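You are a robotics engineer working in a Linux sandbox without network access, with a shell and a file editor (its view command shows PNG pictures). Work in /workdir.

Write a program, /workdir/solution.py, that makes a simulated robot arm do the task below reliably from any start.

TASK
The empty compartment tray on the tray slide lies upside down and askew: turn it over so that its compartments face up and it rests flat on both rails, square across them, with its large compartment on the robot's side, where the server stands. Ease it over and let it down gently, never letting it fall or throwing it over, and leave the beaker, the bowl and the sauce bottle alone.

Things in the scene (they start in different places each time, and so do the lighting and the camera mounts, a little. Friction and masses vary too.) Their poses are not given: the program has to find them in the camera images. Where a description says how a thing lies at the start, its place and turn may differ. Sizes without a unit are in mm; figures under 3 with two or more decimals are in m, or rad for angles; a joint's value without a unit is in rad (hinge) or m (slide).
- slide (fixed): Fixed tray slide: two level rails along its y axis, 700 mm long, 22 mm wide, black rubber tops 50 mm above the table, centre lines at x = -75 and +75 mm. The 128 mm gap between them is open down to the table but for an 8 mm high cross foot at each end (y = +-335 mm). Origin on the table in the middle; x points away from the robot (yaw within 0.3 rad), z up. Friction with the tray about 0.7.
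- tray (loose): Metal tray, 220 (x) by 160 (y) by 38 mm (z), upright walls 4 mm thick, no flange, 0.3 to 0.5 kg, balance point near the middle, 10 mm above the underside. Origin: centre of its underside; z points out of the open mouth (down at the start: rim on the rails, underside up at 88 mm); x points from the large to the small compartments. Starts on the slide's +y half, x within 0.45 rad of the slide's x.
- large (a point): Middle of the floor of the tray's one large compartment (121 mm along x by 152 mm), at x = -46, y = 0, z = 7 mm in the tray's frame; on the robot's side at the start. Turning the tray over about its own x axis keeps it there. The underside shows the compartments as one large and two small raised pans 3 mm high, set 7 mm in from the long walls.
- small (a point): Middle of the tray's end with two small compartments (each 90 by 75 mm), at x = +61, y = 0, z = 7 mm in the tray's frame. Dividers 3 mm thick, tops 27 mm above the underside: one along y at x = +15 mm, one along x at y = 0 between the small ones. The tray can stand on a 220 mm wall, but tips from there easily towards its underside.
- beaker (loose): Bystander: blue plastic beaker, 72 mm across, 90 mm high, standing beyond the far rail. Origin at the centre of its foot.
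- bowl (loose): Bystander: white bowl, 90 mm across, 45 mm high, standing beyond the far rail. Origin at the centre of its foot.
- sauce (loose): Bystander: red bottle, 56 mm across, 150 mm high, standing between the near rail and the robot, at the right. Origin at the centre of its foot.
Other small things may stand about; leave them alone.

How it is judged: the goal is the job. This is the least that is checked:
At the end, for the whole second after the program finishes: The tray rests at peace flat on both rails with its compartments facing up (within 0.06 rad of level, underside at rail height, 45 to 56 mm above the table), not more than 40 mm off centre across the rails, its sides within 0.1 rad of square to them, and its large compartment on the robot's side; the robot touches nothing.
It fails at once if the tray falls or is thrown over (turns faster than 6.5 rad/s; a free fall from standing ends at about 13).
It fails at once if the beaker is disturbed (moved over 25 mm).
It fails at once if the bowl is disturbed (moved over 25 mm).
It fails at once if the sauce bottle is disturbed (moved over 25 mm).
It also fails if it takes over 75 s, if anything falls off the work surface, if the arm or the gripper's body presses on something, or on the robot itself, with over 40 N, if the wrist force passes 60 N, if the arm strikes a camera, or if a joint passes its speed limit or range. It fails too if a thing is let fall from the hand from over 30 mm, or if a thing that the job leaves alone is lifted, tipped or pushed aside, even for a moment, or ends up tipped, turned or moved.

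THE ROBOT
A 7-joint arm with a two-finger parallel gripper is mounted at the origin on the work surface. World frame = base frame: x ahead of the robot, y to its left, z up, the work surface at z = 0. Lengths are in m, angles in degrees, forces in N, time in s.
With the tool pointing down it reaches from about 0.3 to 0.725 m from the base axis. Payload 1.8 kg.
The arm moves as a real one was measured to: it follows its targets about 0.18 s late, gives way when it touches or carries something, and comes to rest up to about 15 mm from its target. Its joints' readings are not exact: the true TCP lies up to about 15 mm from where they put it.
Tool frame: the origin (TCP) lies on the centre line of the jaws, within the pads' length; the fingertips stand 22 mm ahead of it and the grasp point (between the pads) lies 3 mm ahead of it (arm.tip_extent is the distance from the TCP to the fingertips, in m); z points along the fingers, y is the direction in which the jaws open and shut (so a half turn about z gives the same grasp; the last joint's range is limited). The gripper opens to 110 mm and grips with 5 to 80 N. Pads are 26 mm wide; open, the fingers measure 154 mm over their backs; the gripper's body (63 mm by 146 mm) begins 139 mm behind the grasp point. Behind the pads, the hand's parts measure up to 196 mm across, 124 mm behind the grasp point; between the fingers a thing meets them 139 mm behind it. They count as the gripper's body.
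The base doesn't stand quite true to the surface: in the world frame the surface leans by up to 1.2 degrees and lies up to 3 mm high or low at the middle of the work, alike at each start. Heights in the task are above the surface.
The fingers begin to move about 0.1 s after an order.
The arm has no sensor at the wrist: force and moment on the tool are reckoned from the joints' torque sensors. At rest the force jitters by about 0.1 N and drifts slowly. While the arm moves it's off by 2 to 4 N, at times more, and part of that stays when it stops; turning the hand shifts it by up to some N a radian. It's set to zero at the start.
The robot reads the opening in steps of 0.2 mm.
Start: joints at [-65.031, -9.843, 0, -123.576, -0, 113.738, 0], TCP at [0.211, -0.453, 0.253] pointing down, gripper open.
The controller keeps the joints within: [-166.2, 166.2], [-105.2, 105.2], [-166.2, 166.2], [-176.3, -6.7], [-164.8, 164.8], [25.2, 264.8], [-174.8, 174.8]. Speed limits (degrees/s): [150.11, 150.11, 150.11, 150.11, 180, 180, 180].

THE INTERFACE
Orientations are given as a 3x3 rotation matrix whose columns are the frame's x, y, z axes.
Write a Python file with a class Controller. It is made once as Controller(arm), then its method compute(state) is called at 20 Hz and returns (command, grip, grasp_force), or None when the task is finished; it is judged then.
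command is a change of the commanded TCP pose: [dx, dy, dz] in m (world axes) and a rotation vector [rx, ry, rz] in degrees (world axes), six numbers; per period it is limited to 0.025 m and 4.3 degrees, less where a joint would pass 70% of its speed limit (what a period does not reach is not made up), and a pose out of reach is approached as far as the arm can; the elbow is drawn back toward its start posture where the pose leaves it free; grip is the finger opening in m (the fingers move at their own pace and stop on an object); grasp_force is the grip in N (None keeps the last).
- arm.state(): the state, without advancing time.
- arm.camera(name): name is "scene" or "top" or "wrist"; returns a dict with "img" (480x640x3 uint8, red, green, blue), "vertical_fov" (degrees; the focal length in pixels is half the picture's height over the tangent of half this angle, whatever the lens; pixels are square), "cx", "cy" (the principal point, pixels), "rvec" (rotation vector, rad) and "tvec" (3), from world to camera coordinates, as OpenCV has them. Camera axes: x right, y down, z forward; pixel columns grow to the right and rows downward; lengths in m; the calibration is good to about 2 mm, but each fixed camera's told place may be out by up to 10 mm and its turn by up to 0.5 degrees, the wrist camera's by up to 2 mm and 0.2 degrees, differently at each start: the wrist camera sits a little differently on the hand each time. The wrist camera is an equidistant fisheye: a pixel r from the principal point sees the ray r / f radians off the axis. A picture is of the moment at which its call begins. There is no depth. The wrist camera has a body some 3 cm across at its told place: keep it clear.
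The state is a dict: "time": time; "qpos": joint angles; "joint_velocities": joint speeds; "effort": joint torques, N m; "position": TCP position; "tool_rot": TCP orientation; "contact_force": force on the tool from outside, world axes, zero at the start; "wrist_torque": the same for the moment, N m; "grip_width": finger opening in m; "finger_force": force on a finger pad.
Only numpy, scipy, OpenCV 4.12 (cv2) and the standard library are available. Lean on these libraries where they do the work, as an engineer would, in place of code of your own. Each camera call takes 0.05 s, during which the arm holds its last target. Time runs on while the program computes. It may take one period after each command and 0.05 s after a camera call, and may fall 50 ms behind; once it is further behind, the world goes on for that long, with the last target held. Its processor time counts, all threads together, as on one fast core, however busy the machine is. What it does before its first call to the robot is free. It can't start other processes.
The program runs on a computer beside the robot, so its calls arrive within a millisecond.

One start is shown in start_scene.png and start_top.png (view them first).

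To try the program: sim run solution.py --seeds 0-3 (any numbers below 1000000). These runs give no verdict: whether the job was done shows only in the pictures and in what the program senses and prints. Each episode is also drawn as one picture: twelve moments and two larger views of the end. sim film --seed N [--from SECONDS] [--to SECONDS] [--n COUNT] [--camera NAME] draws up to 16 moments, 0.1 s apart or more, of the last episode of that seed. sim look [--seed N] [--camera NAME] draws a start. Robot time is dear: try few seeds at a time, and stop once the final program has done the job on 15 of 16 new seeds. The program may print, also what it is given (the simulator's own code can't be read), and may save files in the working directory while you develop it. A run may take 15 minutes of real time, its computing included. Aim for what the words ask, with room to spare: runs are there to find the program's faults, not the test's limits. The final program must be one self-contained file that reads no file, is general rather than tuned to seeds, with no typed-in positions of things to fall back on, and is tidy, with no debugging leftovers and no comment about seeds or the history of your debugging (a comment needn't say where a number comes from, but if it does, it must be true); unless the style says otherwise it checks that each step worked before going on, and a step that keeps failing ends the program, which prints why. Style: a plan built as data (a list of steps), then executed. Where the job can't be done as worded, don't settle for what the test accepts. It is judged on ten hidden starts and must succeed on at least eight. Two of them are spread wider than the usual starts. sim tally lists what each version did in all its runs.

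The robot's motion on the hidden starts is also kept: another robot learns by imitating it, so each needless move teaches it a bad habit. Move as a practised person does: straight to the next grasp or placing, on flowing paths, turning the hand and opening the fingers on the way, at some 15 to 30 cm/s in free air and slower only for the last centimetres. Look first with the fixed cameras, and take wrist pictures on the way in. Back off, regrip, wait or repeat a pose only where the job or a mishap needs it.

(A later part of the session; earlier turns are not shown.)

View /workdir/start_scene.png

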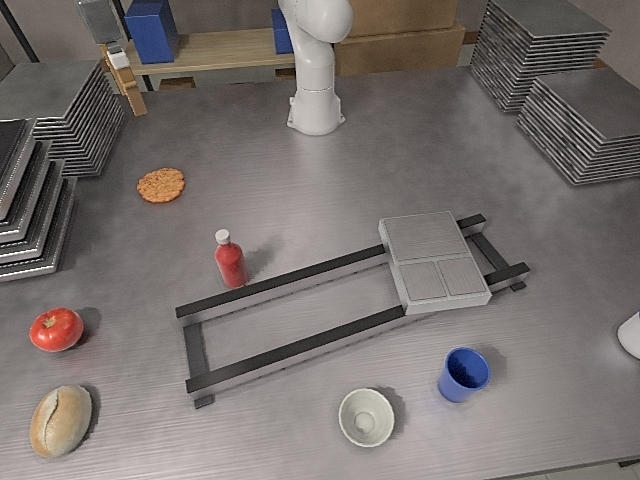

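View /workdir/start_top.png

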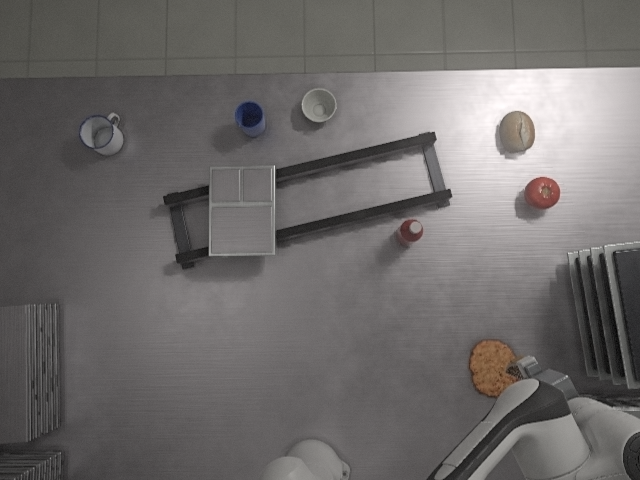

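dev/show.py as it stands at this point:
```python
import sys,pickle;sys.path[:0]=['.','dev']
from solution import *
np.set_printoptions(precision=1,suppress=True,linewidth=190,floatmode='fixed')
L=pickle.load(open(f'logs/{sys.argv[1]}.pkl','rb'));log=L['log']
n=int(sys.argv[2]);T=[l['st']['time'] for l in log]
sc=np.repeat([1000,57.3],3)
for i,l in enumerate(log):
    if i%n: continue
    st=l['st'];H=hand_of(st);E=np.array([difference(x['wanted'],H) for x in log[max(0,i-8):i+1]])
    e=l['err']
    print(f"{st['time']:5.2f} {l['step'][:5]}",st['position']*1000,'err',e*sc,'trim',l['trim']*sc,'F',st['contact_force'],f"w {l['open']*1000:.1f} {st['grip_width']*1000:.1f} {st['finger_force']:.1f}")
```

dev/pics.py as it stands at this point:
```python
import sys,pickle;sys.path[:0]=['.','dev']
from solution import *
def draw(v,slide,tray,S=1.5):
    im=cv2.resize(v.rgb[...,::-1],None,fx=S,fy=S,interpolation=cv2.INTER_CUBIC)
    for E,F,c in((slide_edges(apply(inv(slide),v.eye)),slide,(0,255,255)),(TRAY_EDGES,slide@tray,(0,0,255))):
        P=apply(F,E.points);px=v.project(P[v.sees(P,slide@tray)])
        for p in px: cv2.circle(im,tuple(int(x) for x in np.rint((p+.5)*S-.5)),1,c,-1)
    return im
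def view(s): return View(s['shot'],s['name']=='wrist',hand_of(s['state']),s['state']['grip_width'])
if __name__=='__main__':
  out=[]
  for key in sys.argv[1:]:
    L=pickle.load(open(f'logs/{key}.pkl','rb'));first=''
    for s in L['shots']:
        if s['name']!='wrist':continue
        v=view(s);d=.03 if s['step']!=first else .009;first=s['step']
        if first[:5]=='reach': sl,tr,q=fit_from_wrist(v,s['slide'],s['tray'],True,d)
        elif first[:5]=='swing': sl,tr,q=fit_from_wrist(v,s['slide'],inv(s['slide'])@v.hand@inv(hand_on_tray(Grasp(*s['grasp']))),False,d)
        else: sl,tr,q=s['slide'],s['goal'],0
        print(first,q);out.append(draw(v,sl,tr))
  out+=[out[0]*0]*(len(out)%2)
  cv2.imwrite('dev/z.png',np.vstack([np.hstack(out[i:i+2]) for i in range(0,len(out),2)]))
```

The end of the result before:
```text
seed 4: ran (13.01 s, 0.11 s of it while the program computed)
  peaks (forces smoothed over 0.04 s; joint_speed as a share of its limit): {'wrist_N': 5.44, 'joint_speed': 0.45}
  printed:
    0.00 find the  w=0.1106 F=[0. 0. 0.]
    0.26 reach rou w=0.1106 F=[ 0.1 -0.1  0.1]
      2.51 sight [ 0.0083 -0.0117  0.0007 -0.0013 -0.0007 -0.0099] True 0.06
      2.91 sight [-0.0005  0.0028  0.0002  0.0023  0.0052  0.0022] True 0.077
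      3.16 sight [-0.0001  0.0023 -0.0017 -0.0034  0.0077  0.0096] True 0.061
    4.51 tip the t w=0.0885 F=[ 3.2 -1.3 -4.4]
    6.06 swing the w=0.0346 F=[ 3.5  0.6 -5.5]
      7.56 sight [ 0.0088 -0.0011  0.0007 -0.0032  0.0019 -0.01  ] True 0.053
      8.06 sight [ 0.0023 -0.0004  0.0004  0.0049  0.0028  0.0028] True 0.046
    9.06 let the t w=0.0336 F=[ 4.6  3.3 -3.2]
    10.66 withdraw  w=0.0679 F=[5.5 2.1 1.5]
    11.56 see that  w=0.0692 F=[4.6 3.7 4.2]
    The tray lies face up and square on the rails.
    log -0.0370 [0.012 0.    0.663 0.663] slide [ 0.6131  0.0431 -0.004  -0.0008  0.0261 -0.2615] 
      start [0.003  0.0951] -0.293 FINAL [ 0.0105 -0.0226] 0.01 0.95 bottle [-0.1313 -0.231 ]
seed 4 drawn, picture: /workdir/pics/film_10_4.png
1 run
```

View /workdir/pics/film_10_4.png

```bash
cd /workdir; python3 dev/show.py -0.0370 2; python3 dev/pics.py -0.0370;  sim film --seed 4 --from 8.4 --to 11.4 --n 16 --camera wrist
```

View /workdir/dev/z.png

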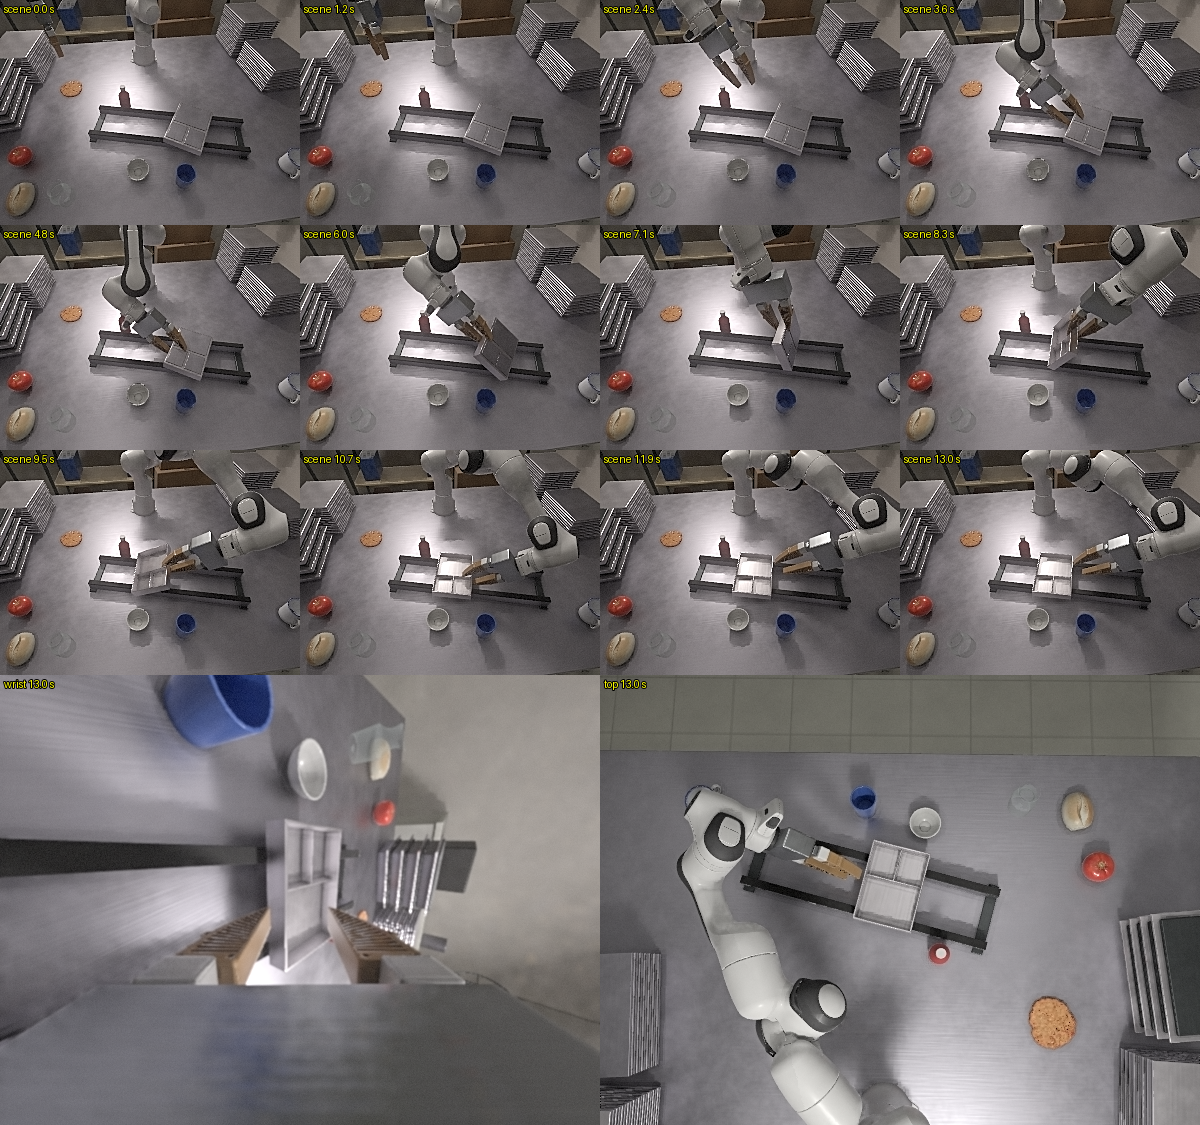

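```text
 0.00 find  [ 211.2 -453.6  254.0] err [0.0 0.0 0.0 0.0 0.0 0.0] trim [0.0 0.0 0.0 0.0 0.0 0.0] F [0.0 0.0 0.0] w 110.0 110.6 0.0
 0.31 reach [ 211.2 -453.7  254.0] err [ 0.0  0.0  0.0  0.0 -0.0  0.0] trim [ 0.0  0.0  0.0  0.0 -0.0  0.0] F [ 0.2 -0.1  0.2] w 88.5 110.6 0.0
 0.41 reach [ 211.2 -453.6  254.0] err [ 0.5  0.6  0.1  0.0 -0.0  0.0] trim [ 0.1  0.2  0.0  0.0 -0.0  0.0] F [ 0.2 -0.1  0.0] w 88.5 100.9 0.0
 0.51 reach [ 211.7 -453.4  254.0] err [ 2.5  3.7  0.6  0.2 -0.2  0.1] trim [ 1.0  1.4  0.2  0.1 -0.1  0.1] F [-0.3  0.3  0.3] w 88.5 90.0 0.0
 0.61 reach [ 215.4 -450.5  254.0] err [ 4.9  9.1  2.0  0.5 -0.7  0.2] trim [ 3.0  4.9  1.0  0.3 -0.3  0.1] F [ 0.1 -0.1  0.0] w 88.5 88.6 0.0
 0.71 reach [ 228.3 -438.1  255.1] err [ 2.5 10.8  2.9  0.2 -0.7  0.2] trim [ 4.6  9.8  2.2  0.4 -0.7  0.2] F [-0.8 -0.9 -1.0] w 88.5 88.6 0.0
 0.81 reach [ 249.2 -415.0  258.8] err [-4.7  6.2  1.8 -0.4 -0.3 -0.0] trim [ 3.3 13.2  3.2  0.3 -0.9  0.2] F [ 1.3 -1.1 -0.4] w 88.5 88.5 0.0
 0.91 reach [ 269.5 -387.3  264.7] err [-9.5 -0.6 -1.5 -0.4  0.0 -0.6] trim [-0.6 13.7  2.9  0.1 -0.9  0.0] F [ 2.3 -0.3 -0.3] w 88.5 88.5 0.0
 1.01 reach [ 282.9 -361.7  270.3] err [-6.5 -4.1 -4.7  0.1 -0.1 -0.9] trim [-4.1 12.1  1.1  0.1 -0.9 -0.3] F [2.0 1.0 0.2] w 88.5 88.5 0.0
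 1.11 reach [ 291.9 -340.4  272.9] err [ 1.2 -2.8 -5.2  0.6 -0.1 -0.4] trim [-4.4 10.6 -1.3  0.3 -0.9 -0.6] F [ 0.2 -0.8 -0.3] w 88.5 88.5 0.0
 1.21 reach [ 303.6 -320.6  271.8] err [ 6.4  0.1 -2.4  0.5  0.0  0.3] trim [-2.0 10.3 -2.7  0.5 -0.9 -0.5] F [-1.0  0.9 -0.3] w 88.5 88.5 0.0
 1.31 reach [ 321.9 -298.5  269.1] err [ 5.1  0.9  1.6 -0.1  0.1  0.5] trim [ 0.7 10.7 -2.4  0.5 -0.9 -0.3] F [ 0.7 -0.5 -1.6] w 88.5 88.5 0.0
 1.41 reach [ 344.1 -273.4  268.1] err [-0.2 -1.4  3.5 -0.4 -0.0 -0.2] trim [ 1.2 10.4 -1.0  0.4 -0.9 -0.3] F [ 1.5 -0.4 -1.3] w 88.5 88.5 0.0
 1.51 reach [ 365.5 -247.9  269.5] err [-4.6 -4.0  2.4 -0.4 -0.3 -1.0] trim [-0.5  8.9  0.3  0.2 -1.0 -0.7] F [ 2.7  0.7 -2.6] w 88.5 88.5 0.0
 1.61 reach [ 382.4 -225.2  272.0] err [-4.7 -3.9 -0.2 -0.2 -0.4 -0.9] trim [-2.7  7.0  0.5  0.1 -1.2 -1.1] F [ 2.7 -1.0 -1.7] w 88.5 88.5 0.0
 1.71 reach [ 395.5 -205.3  273.4] err [-0.9 -1.0 -2.4  0.0 -0.2 -0.2] trim [-3.6  6.2 -0.3  0.1 -1.3 -1.3] F [ 0.9 -0.6 -1.1] w 88.5 88.5 0.0
 1.81 reach [ 408.3 -185.0  272.4] err [ 3.1  1.5 -2.7  0.1 -0.0  0.7] trim [-2.6  6.7 -1.6  0.1 -1.3 -1.1] F [-0.9 -0.9 -1.3] w 88.5 88.5 0.0
 1.91 reach [ 424.0 -161.4  269.2] err [ 4.2  0.5 -1.6 -0.0 -0.1  1.2] trim [-0.7  7.1 -2.4  0.1 -1.3 -0.6] F [ 0.0 -0.5 -1.8] w 88.5 88.5 0.0
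 2.01 reach [ 441.8 -134.8  266.0] err [ 3.0 -3.6 -1.2  0.1 -0.1  0.8] trim [ 0.8  6.0 -3.0  0.1 -1.4 -0.2] F [ 1.4 -1.5 -2.2] w 88.5 88.5 0.0
 2.11 reach [ 460.3 -109.4  263.1] err [ 1.1 -6.5 -1.8  0.3 -0.1  0.2] trim [ 1.5  3.3 -3.7  0.3 -1.5 -0.0] F [ 1.5 -0.2 -2.9] w 88.5 88.5 0.0
 2.21 reach [477.5 -88.6 259.2] err [ 0.3 -5.1 -2.5  0.2 -0.0  0.0] trim [ 1.7  0.7 -4.8  0.4 -1.5 -0.0] F [ 1.7 -0.3 -1.2] w 88.5 88.5 0.0
 2.31 reach [493.4 -71.3 253.0] err [ 0.6 -0.4 -1.9 -0.0  0.0  0.2] trim [ 1.9 -0.0 -5.8  0.4 -1.5  0.0] F [ 1.0 -0.4 -1.2] w 88.5 88.5 0.0
 2.41 reach [508.6 -53.1 244.5] err [ 1.3  2.9 -0.5 -0.2  0.0  0.3] trim [ 2.4  1.0 -6.2  0.3 -1.5  0.2] F [ 1.0 -1.7 -2.7] w 88.5 88.5 0.0
 2.51 reach [523.7 -31.2 234.7] err [ 1.7  2.0  0.6 -0.2 -0.0  0.2] trim [ 3.2  2.1 -6.0  0.2 -1.5  0.3] F [ 1.1 -0.3 -3.5] w 88.5 88.5 0.0
 2.66 reach [541.8   2.9 217.0] err [ 2.9 -6.0  3.6 -0.1 -0.4 -0.1] trim [ 4.0 -0.2 -4.6  0.1 -1.5  0.2] F [ 1.8 -1.1 -2.3] w 88.5 88.5 0.0
 2.76 reach [550.7  19.5 206.0] err [ 7.1 -7.0  0.7  0.3 -0.6 -0.2] trim [ 6.9 -3.3 -3.7  0.3 -1.8  0.2] F [ 2.5  0.7 -2.5] w 88.5 88.5 0.0
 2.86 reach [562.4  30.3 194.7] err [ 7.0 -5.9 -5.2  0.1 -0.1 -0.1] trim [10.2 -6.1 -5.4  0.3 -1.9  0.1] F [ 1.7 -0.4 -3.1] w 88.5 88.5 0.0
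 3.01 reach [580.6  33.6 165.6] err [ 0.4  0.9 -1.7 -0.5  0.6 -0.1] trim [11.5 -6.8 -7.3  0.2 -1.8  0.1] F [ 2.2 -1.8 -2.9] w 88.5 88.5 0.0
 3.11 reach [587.2  32.2 140.7] err [-1.2  6.5  6.6 -0.5  0.1 -0.1] trim [11.0 -4.5 -5.2 -0.0 -1.7  0.1] F [ 3.3 -1.2 -3.6] w 88.5 88.5 0.0
 3.26 reach [590.2  37.4 111.4] err [ 0.5  6.4 14.5 -0.1 -0.5 -0.1] trim [11.0 -1.2  0.3 -0.2 -1.8  0.0] F [ 3.8 -1.5 -5.4] w 88.5 88.5 0.0
 3.36 reach [591.8  46.6 104.8] err [ 1.9  1.3  8.9 -0.0 -0.4 -0.3] trim [11.7 -0.0  5.2 -0.2 -2.1 -0.1] F [ 2.7 -1.7 -5.5] w 88.5 88.5 0.0
 3.46 reach [596.3  56.2 106.2] err [ 0.6 -3.0 -2.7  0.0  0.2 -0.3] trim [12.2 -1.0  5.4 -0.2 -2.0 -0.3] F [ 3.3  0.1 -3.5] w 88.5 88.5 0.0
 3.56 reach [601.2  62.4 106.6] err [ -1.2  -3.5 -11.3   0.2   0.6  -0.1] trim [11.8 -2.6  1.1 -0.1 -1.8 -0.3] F [ 3.4 -0.1 -2.3] w 88.5 88.5 0.0
 3.66 reach [603.9  64.6  99.3] err [ -0.8  -0.3 -10.5   0.3   0.5   0.0] trim [11.3 -3.2 -4.0  0.0 -1.5 -0.3] F [ 3.4  0.8 -2.2] w 88.5 88.5 0.0
 3.76 reach [604.5  66.1  85.3] err [ 1.5  3.4 -1.9  0.2  0.0  0.1] trim [11.7 -2.0 -6.0  0.1 -1.5 -0.3] F [ 2.1  0.4 -3.4] w 88.5 88.5 0.0
 3.86 reach [605.8  70.2  71.2] err [ 2.9  4.0  7.6 -0.1 -0.4 -0.0] trim [12.9 -0.2 -3.5  0.1 -1.6 -0.3] F [ 2.2 -1.5 -6.1] w 88.5 88.5 0.0
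 3.96 reach [609.4  77.0  63.8] err [ 1.4  1.0 11.5 -0.3 -0.4 -0.2] trim [13.8  0.7  1.4 -0.0 -1.8 -0.4] F [ 1.4 -1.0 -4.8] w 88.5 88.5 0.1
 4.06 reach [614.8  83.3  65.7] err [-2.5 -2.8  7.2 -0.1  0.0 -0.4] trim [13.2 -0.1  5.3 -0.1 -1.9 -0.5] F [ 2.6  0.1 -4.0] w 88.5 88.5 0.0
 4.16 reach [619.6  85.9  71.5] err [-6.5 -4.0  0.2  0.3  0.8 -0.7] trim [10.7 -1.9  6.2 -0.1 -1.6 -0.8] F [ 2.4 -0.5 -3.4] w 88.5 88.5 0.0
 4.26 reach [621.5  84.4  75.4] err [-8.0 -1.8 -4.4  0.4  1.2 -0.6] trim [ 7.2 -3.1  4.6  0.1 -1.1 -1.1] F [ 3.4 -1.0 -3.3] w 88.5 88.5 0.0
 4.36 reach [621.1  81.4  74.8] err [-7.5  1.4 -4.0  0.5  1.1 -0.3] trim [ 3.7 -2.8  2.6  0.3 -0.6 -1.3] F [ 3.5 -1.3 -3.0] w 88.5 88.5 0.0
 4.46 reach [617.3  79.8  71.4] err [-3.6  3.2 -0.7  0.4  0.6 -0.0] trim [ 1.5 -1.5  1.9  0.5 -0.2 -1.3] F [ 2.6 -1.0 -3.5] w 88.5 88.5 0.0
 4.56 tip t [613.4  80.4  68.4] err [ 0.4  2.5  2.3  0.3  0.2 -0.0] trim [ 1.3 -0.2  2.6  0.7 -0.1 -1.3] F [ 2.3 -0.0 -3.9] w 85.8 88.5 0.0
 4.66 tip t [612.5  80.8  67.7] err [ 1.4  2.4  3.2  0.3  0.1 -0.0] trim [ 1.9  0.8  4.0  0.8 -0.1 -1.3] F [ 3.1 -0.6 -2.9] w 80.3 87.9 0.0
 4.76 tip t [612.5  81.5  68.0] err [ 1.5  1.8  4.5  0.2 -0.0  0.0] trim [ 2.6  1.7  5.9  0.9 -0.1 -1.3] F [ 3.1 -0.9 -3.0] w 73.1 83.9 0.0
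 4.86 tip t [613.3  82.5  70.1] err [ 0.8  0.9  6.2  0.1 -0.0  0.1] trim [ 3.1  2.2  8.5  1.0 -0.1 -1.3] F [ 3.0 -1.0 -4.4] w 66.6 78.4 0.0
 4.96 tip t [615.8  82.9  76.9] err [-1.6  0.3  6.1 -0.1  0.1  0.4] trim [ 2.7  2.4 11.3  1.0 -0.1 -1.1] F [ 1.6 -2.2 -6.2] w 60.6 71.6 0.9
 5.06 tip t [619.1  82.1  87.1] err [-4.6  1.4  4.8 -0.1  0.3  0.7] trim [ 0.9  2.9 13.7  0.9  0.0 -0.8] F [ 1.4 -1.5 -7.3] w 55.3 65.2 1.1
 5.16 tip t [620.9  82.7 100.6] err [-5.7  1.5  1.2 -0.0  0.4  0.5] trim [-1.6  3.6 14.7  0.9  0.2 -0.5] F [ 2.5 -1.9 -6.8] w 50.5 59.3 1.1
 5.26 tip t [622.1  84.8 115.8] err [-5.7  1.0 -3.6 -0.1  0.5  0.1] trim [-4.2  4.1 13.6  0.9  0.4 -0.4] F [ 3.2 -2.2 -4.4] w 46.3 54.2 0.8
 5.36 tip t [623.4  87.9 129.1] err [-5.2  0.5 -6.6 -0.3  0.5  0.1] trim [-6.6  4.4 10.8  0.8  0.6 -0.4] F [ 3.3 -0.6 -6.1] w 42.5 49.5 0.8
 5.46 tip t [623.8  91.6 137.6] err [-3.4  0.2 -5.3 -0.3  0.4  0.2] trim [-8.4  4.5  8.2  0.6  0.8 -0.3] F [ 3.9 -2.3 -4.0] w 39.7 45.4 0.8
 5.56 tip t [623.3  95.8 142.8] err [-0.5 -0.3 -1.8 -0.3  0.1  0.1] trim [-8.9  4.4  7.0  0.5  0.9 -0.2] F [ 2.8 -1.2 -5.6] w 38.3 41.8 0.8
 5.66 tip t [622.9  99.3 146.8] err [ 2.0 -0.7  0.7 -0.2 -0.1 -0.0] trim [-8.3  4.2  7.1  0.4  0.9 -0.2] F [ 2.4 -1.6 -6.2] w 38.0 39.5 1.7
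 5.76 tip t [623.0 102.3 150.7] err [ 3.2 -1.5  0.9 -0.2 -0.2 -0.1] trim [-6.9  3.6  7.5  0.4  0.8 -0.3] F [ 2.8 -1.1 -6.3] w 36.0 38.4 2.6
 5.86 tip t [623.6 104.1 154.0] err [ 3.4 -2.1 -0.3 -0.2 -0.2 -0.1] trim [-5.4  2.7  7.5  0.3  0.7 -0.3] F [ 4.7 -1.7 -5.2] w 32.0 38.0 1.9
 5.96 tip t [624.0 105.0 155.2] err [ 3.4 -2.5 -0.5 -0.2 -0.2 -0.1] trim [-3.8  1.6  7.3  0.2  0.7 -0.3] F [ 3.3 -0.5 -4.7] w 28.0 35.3 38.1
 6.06 swing [624.9 105.8 156.3] err [ 2.6 -3.1 -1.2 -0.3 -0.2 -0.0] trim [-2.6  0.2  6.8  0.1  0.6 -0.4] F [ 3.5  0.6 -5.5] w 0.0 34.6 59.8
 6.16 swing [625.1 105.8 156.4] err [ 2.5 -3.0 -1.2 -0.3 -0.2  0.0] trim [-1.4 -1.2  6.3 -0.1  0.5 -0.4] F [ 3.6  0.2 -6.6] w 0.0 34.6 59.8
 6.26 swing [625.0 105.2 156.2] err [ 2.6 -2.5 -0.5 -0.4 -0.1 -0.0] trim [-0.3 -2.3  6.0 -0.2  0.4 -0.4] F [ 3.8  0.8 -4.4] w 0.0 34.6 59.8
 6.36 swing [625.3 104.8 156.5] err [ 2.3 -2.4  0.9 -0.6  0.1 -0.2] trim [ 0.8 -3.4  6.2 -0.5  0.4 -0.4] F [ 2.8 -0.8 -3.9] w 0.0 34.6 59.8
 6.46 swing [626.1 104.2 158.3] err [ 1.5 -2.7  2.8 -0.9  0.1 -0.4] trim [ 1.6 -4.6  7.2 -0.8  0.5 -0.6] F [ 3.7  2.1 -5.6] w 0.0 34.6 59.8
 6.56 swing [627.2 102.2 162.9] err [ 0.2 -2.1  4.3 -0.8 -0.1 -0.7] trim [ 1.8 -5.6  9.0 -1.2  0.5 -0.9] F [ 3.1  1.8 -4.9] w 0.0 34.6 59.8
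 6.66 swing [627.8  98.3 171.1] err [-0.6 -0.2  4.5 -0.1 -0.2 -0.7] trim [ 1.6 -5.9 11.1 -1.4  0.4 -1.2] F [ 3.5  0.4 -6.8] w 0.0 34.6 59.8
 6.76 swing [626.7  93.5 182.2] err [ 0.3  2.2  3.3  0.8 -0.3 -0.5] trim [ 1.6 -5.2 12.7 -1.1  0.2 -1.5] F [ 3.9  0.1 -8.0] w 0.0 34.0 60.1
 6.86 swing [625.5  89.2 194.5] err [ 1.2  3.7  1.3  1.4  0.1 -0.1] trim [ 2.0 -3.7 13.6 -0.5  0.2 -1.6] F [ 2.0 -1.9 -8.5] w 0.0 33.6 60.6
 6.96 swing [624.3  88.3 207.0] err [ 2.2  1.7 -1.1  0.8  0.5  0.1] trim [ 2.9 -2.5 13.4 -0.1  0.4 -1.5] F [ 3.0 -2.8 -7.4] w 0.0 33.6 60.6
 7.06 swing [621.6  88.8 218.0] err [ 4.5 -1.6 -2.8 -0.2  0.3 -0.1] trim [ 4.6 -2.9 12.3 -0.0  0.6 -1.5] F [ 4.1 -1.7 -6.6] w 0.0 33.6 60.6
 7.16 swing [618.6  86.0 227.3] err [ 7.2 -1.9 -3.9 -0.5 -0.2 -0.3] trim [ 7.6 -3.9 10.6 -0.3  0.5 -1.6] F [ 2.9 -0.5 -7.0] w 0.0 33.6 60.6
 7.26 swing [618.9  80.2 234.2] err [ 6.6  0.9 -3.8 -0.1 -0.3 -0.2] trim [10.7 -3.8  8.9 -0.4  0.4 -1.7] F [ 2.8 -1.9 -4.9] w 0.0 33.6 60.6
 7.36 swing [622.3  75.3 238.4] err [ 2.8  2.8 -2.6  0.1 -0.1  0.2] trim [12.4 -2.7  7.5 -0.3  0.3 -1.7] F [ 4.3 -1.4 -4.8] w 0.0 33.6 60.5
 7.46 swing [625.3  73.5 239.9] err [-0.6  1.4 -0.2 -0.2  0.0  0.3] trim [12.5 -1.9  7.2 -0.3  0.3 -1.6] F [ 3.8 -1.5 -5.5] w 0.0 33.6 60.5
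 7.56 swing [625.5  73.3 239.7] err [-1.3 -1.5  2.4 -0.6 -0.2  0.1] trim [11.9 -2.2  8.0 -0.6  0.3 -1.5] F [ 3.2 -0.2 -4.2] w 0.0 33.6 60.5
 7.71 swing [623.5  71.5 239.4] err [ 0.1 -3.9  3.1 -0.5 -0.6 -0.0] trim [11.9 -3.7  9.4 -0.7 -0.0 -1.5] F [ 5.3  0.2 -4.2] w 0.0 33.6 60.4
 7.81 swing [623.7  67.4 239.9] err [ 0.3 -3.0  0.9 -0.9 -0.3  0.2] trim [12.0 -5.3 10.1 -1.1 -0.2 -1.5] F [ 4.6  0.1 -3.5] w 0.0 33.6 60.4
 7.91 swing [624.3  59.2 239.9] err [ 0.7  1.9 -2.3 -0.6 -0.0  0.2] trim [12.3 -5.0  9.4 -1.4 -0.2 -1.4] F [ 3.6  0.0 -1.5] w 0.0 33.6 60.4
 8.01 swing [625.4  53.1 236.4] err [ 0.6  4.5 -3.8 -0.2 -0.1  0.1] trim [12.6 -3.1  7.8 -1.5 -0.3 -1.3] F [ 4.7 -0.7 -1.5] w 0.0 33.6 60.4
 8.16 swing [628.2  53.6 221.1] err [-1.2 -0.7  2.2 -0.0 -0.4  0.1] trim [12.4 -2.5  7.6 -1.6 -0.4 -1.3] F [ 5.0  0.8 -3.4] w 0.0 33.6 60.4
 8.26 swing [630.3  56.8 207.8] err [-3.0 -7.0  7.9 -0.9 -0.3  0.1] trim [11.2 -5.0 10.6 -1.9 -0.6 -1.2] F [ 4.9  2.4 -3.0] w 0.0 33.8 60.3
 8.36 swing [630.3  51.7 198.6] err [-2.8 -5.2  7.8 -1.0 -0.1  0.2] trim [ 9.9 -7.8 14.3 -2.4 -0.6 -1.1] F [ 5.4  1.8 -3.9] w 0.0 33.8 60.3
 8.46 swing [628.5  40.8 193.7] err [-0.8  2.5  2.3 -0.3 -0.2  0.3] trim [ 9.2 -7.6 16.0 -2.6 -0.7 -1.0] F [ 3.9  1.1 -2.6] w 0.0 33.8 60.3
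 8.56 swing [626.9  32.9 188.1] err [ 0.6  7.3 -2.9  0.1 -0.3  0.4] trim [ 9.4 -4.7 15.2 -2.6 -0.8 -0.8] F [ 4.6 -0.8 -1.4] w 0.0 33.8 60.3
 8.66 swing [627.1  33.1 177.5] err [ 0.3  4.5 -2.4 -0.1 -0.2  0.4] trim [ 9.6 -2.1 13.9 -2.6 -0.9 -0.7] F [ 5.3  0.0 -1.4] w 0.0 33.8 60.3
 8.76 swing [628.0  38.0 164.5] err [-0.8 -2.5  2.4 -0.2 -0.0  0.3] trim [ 9.3 -2.5 14.5 -2.7 -1.0 -0.5] F [4.8 5.4 3.1] w 0.0 33.5 60.6
 8.86 swing [628.3  41.6 159.4] err [-1.2 -7.5  1.6  0.7  0.2 -0.0] trim [ 8.9 -5.4 15.3 -2.5 -0.9 -0.5] F [4.2 5.5 1.3] w 0.0 33.5 60.5
 8.96 swing [629.0  41.6 156.8] err [-2.0 -8.3  0.6  1.0  0.5 -0.2] trim [ 8.0 -9.2 15.7 -2.0 -0.7 -0.6] F [4.4 5.9 0.6] w 0.0 33.5 60.5
 9.06 let t [629.9  34.8 157.7] err [-3.0 -1.9 -2.1  1.0  0.8  0.2] trim [  6.8 -11.0  15.2  -1.6  -0.4  -0.6] F [ 4.6  3.3 -3.2] w 38.0 33.6 60.3
 9.16 let t [631.1  25.1 159.8] err [-4.3  7.6 -5.1  1.1  1.0  1.0] trim [ 5.0 -8.6 13.1 -1.1  0.0 -0.2] F [ 4.9  2.1 -1.7] w 38.2 35.9 8.0
 9.26 let t [631.5  21.5 159.8] err [-4.5 11.5 -6.2  0.8  0.8  1.0] trim [ 3.0 -3.6 10.5 -0.7  0.4  0.3] F [5.8 1.4 1.3] w 38.6 37.8 0.8
 9.36 let t [630.9  26.6 157.8] err [-3.7  7.4 -6.3  0.4  0.5  0.6] trim [ 1.2  0.4  7.6 -0.5  0.7  0.6] F [5.4 0.4 0.5] w 39.4 38.4 0.9
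 9.46 let t [628.8  36.8 153.3] err [-1.2 -0.6 -5.4 -0.0  0.2 -0.1] trim [ 0.4  1.0  5.1 -0.4  0.8  0.7] F [6.5 0.2 1.2] w 40.4 38.9 0.9
 9.56 let t [626.3  45.4 146.1] err [ 2.1 -6.1 -3.5 -0.1 -0.4 -0.7] trim [ 0.9 -1.3  3.2 -0.5  0.7  0.4] F [5.7 1.9 0.2] w 41.3 39.7 0.9
 9.66 let t [625.3  47.6 137.2] err [ 3.8 -4.9 -0.8  0.1 -0.8 -0.9] trim [ 2.5 -3.8  2.6 -0.4  0.4 -0.0] F [5.7 6.4 1.3] w 42.2 40.6 1.2
 9.76 let t [626.9  45.7 128.9] err [ 2.9  0.3  0.7  0.1 -0.8 -0.5] trim [ 4.0 -4.4  2.8 -0.4  0.0 -0.3] F [5.4 4.2 0.6] w 43.2 41.6 1.2
 9.86 let t [629.8  43.4 122.6] err [ 0.6  5.8 -0.2  0.1 -0.5 -0.0] trim [ 4.6 -2.3  2.8 -0.3 -0.3 -0.4] F [4.7 1.9 0.9] w 44.1 42.5 1.1
 9.96 let t [631.8  45.2 116.3] err [-0.8  6.7 -1.3 -0.0 -0.4  0.2] trim [ 4.3  0.8  2.4 -0.3 -0.4 -0.3] F [5.9 0.3 0.3] w 45.8 43.5 0.8
10.06 let t [632.3  50.7 108.8] err [-0.9  3.4 -1.5 -0.2 -0.3  0.1] trim [ 3.9  2.8  1.7 -0.4 -0.6 -0.2] F [5.7 1.7 0.1] w 49.4 44.4 0.8
10.16 let t [632.1  57.7 100.2] err [-0.5 -1.9 -0.6 -0.1 -0.1 -0.2] trim [ 3.6  2.5  1.3 -0.5 -0.6 -0.3] F [4.6 2.3 1.1] w 53.4 46.7 0.9
10.26 let t [631.4  61.8  91.0] err [ 0.3 -5.2  0.6  0.1 -0.0 -0.4] trim [ 3.7  0.4  1.4 -0.4 -0.7 -0.5] F [4.2 3.4 2.7] w 58.3 50.5 0.3
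10.36 let t [630.5  59.5  84.8] err [ 1.1 -2.5 -0.7  0.6 -0.1 -0.3] trim [ 4.1 -1.2  1.3 -0.2 -0.7 -0.6] F [4.4 2.9 1.7] w 62.7 54.4 0.0
10.46 let t [631.2  54.0  80.5] err [ 0.2  3.1 -2.8  0.8 -0.1  0.0] trim [ 4.4 -0.4  0.3  0.1 -0.7 -0.6] F [5.0 2.2 3.5] w 67.5 59.5 0.0
10.56 let t [632.7  51.8  75.7] err [-1.4  5.7 -2.6  0.4  0.1  0.2] trim [ 3.9  2.0 -1.0  0.4 -0.7 -0.6] F [5.7 1.9 1.0] w 69.1 64.1 0.0
10.66 withd [633.0  54.2  71.4] err [-1.6  3.6 -1.0 -0.1  0.1  0.2] trim [ 3.2  4.0 -1.6  0.4 -0.7 -0.5] F [5.5 2.1 1.5] w 69.1 67.9 0.0
10.76 withd [632.1  58.0  69.4] err [-0.7  0.1 -0.1 -0.4 -0.0  0.0] trim [ 2.8  4.4 -1.7  0.2 -0.7 -0.4] F [3.6 1.7 1.9] w 69.1 69.0 0.0
10.86 withd [632.3  61.5  69.0] err [-0.4 -1.6  1.1 -0.3  0.1 -0.3] trim [ 2.6  3.8 -1.4  0.1 -0.7 -0.5] F [4.5 2.3 2.4] w 69.1 69.2 0.0
10.96 withd [633.7  64.2  71.3] err [-0.4  0.6  2.5 -0.1  0.4 -0.3] trim [ 2.4  3.7 -0.4 -0.0 -0.5 -0.7] F [5.5 1.9 0.7] w 69.1 69.2 0.0
11.06 withd [634.6  68.6  79.3] err [1.3 4.8 1.4 0.2 0.7 0.7] trim [ 2.8  5.4  0.4  0.0 -0.3 -0.5] F [4.4 1.1 0.6] w 69.1 69.2 0.0
11.16 withd [633.7  74.2  89.9] err [ 5.3 10.0  0.4  0.6  0.4  1.8] trim [4.5 9.2 0.5 0.3 0.0 0.2] F [6.6 4.7 4.6] w 69.1 69.2 0.0
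11.26 withd [631.5  78.1  95.7] err [10.5 16.0  7.0  0.6 -0.5  2.5] trim [ 9.0 15.9  2.8  0.6 -0.2  1.3] F [ 4.0  1.1 -0.6] w 69.1 69.2 0.0
11.36 withd [641.7  89.4 105.8] err [ 2.7 12.3 11.4 -0.3  0.6  1.2] trim [11.3 22.1  7.7  0.6 -0.0  2.0] F [4.1 1.2 0.3] w 69.1 69.2 0.0
11.46 withd [648.4 104.9 126.7] err [-2.3  1.9  4.4 -0.9  1.8 -0.7] trim [10.5 24.2 10.8  0.2  0.6  1.9] F [6.4 1.3 2.1] w 69.1 69.2 0.0
11.56 see t [643.1 117.0 150.8] err [ 4.1 -7.3 -9.4 -0.6  1.7 -1.3] trim [11.3 21.8  8.1 -0.1  1.5  1.3] F [4.6 3.7 4.2] w 69.1 69.2 0.0
reach round the tray's edge 0.8876404494382022
reach round the tray's edge 0.8712871287128713
reach round the tray's edge 0.8067226890756303
swing the tray over 0.9013157894736842
swing the tray over 0.9262295081967213
picture: /workdir/pics/part_0_4.png
```

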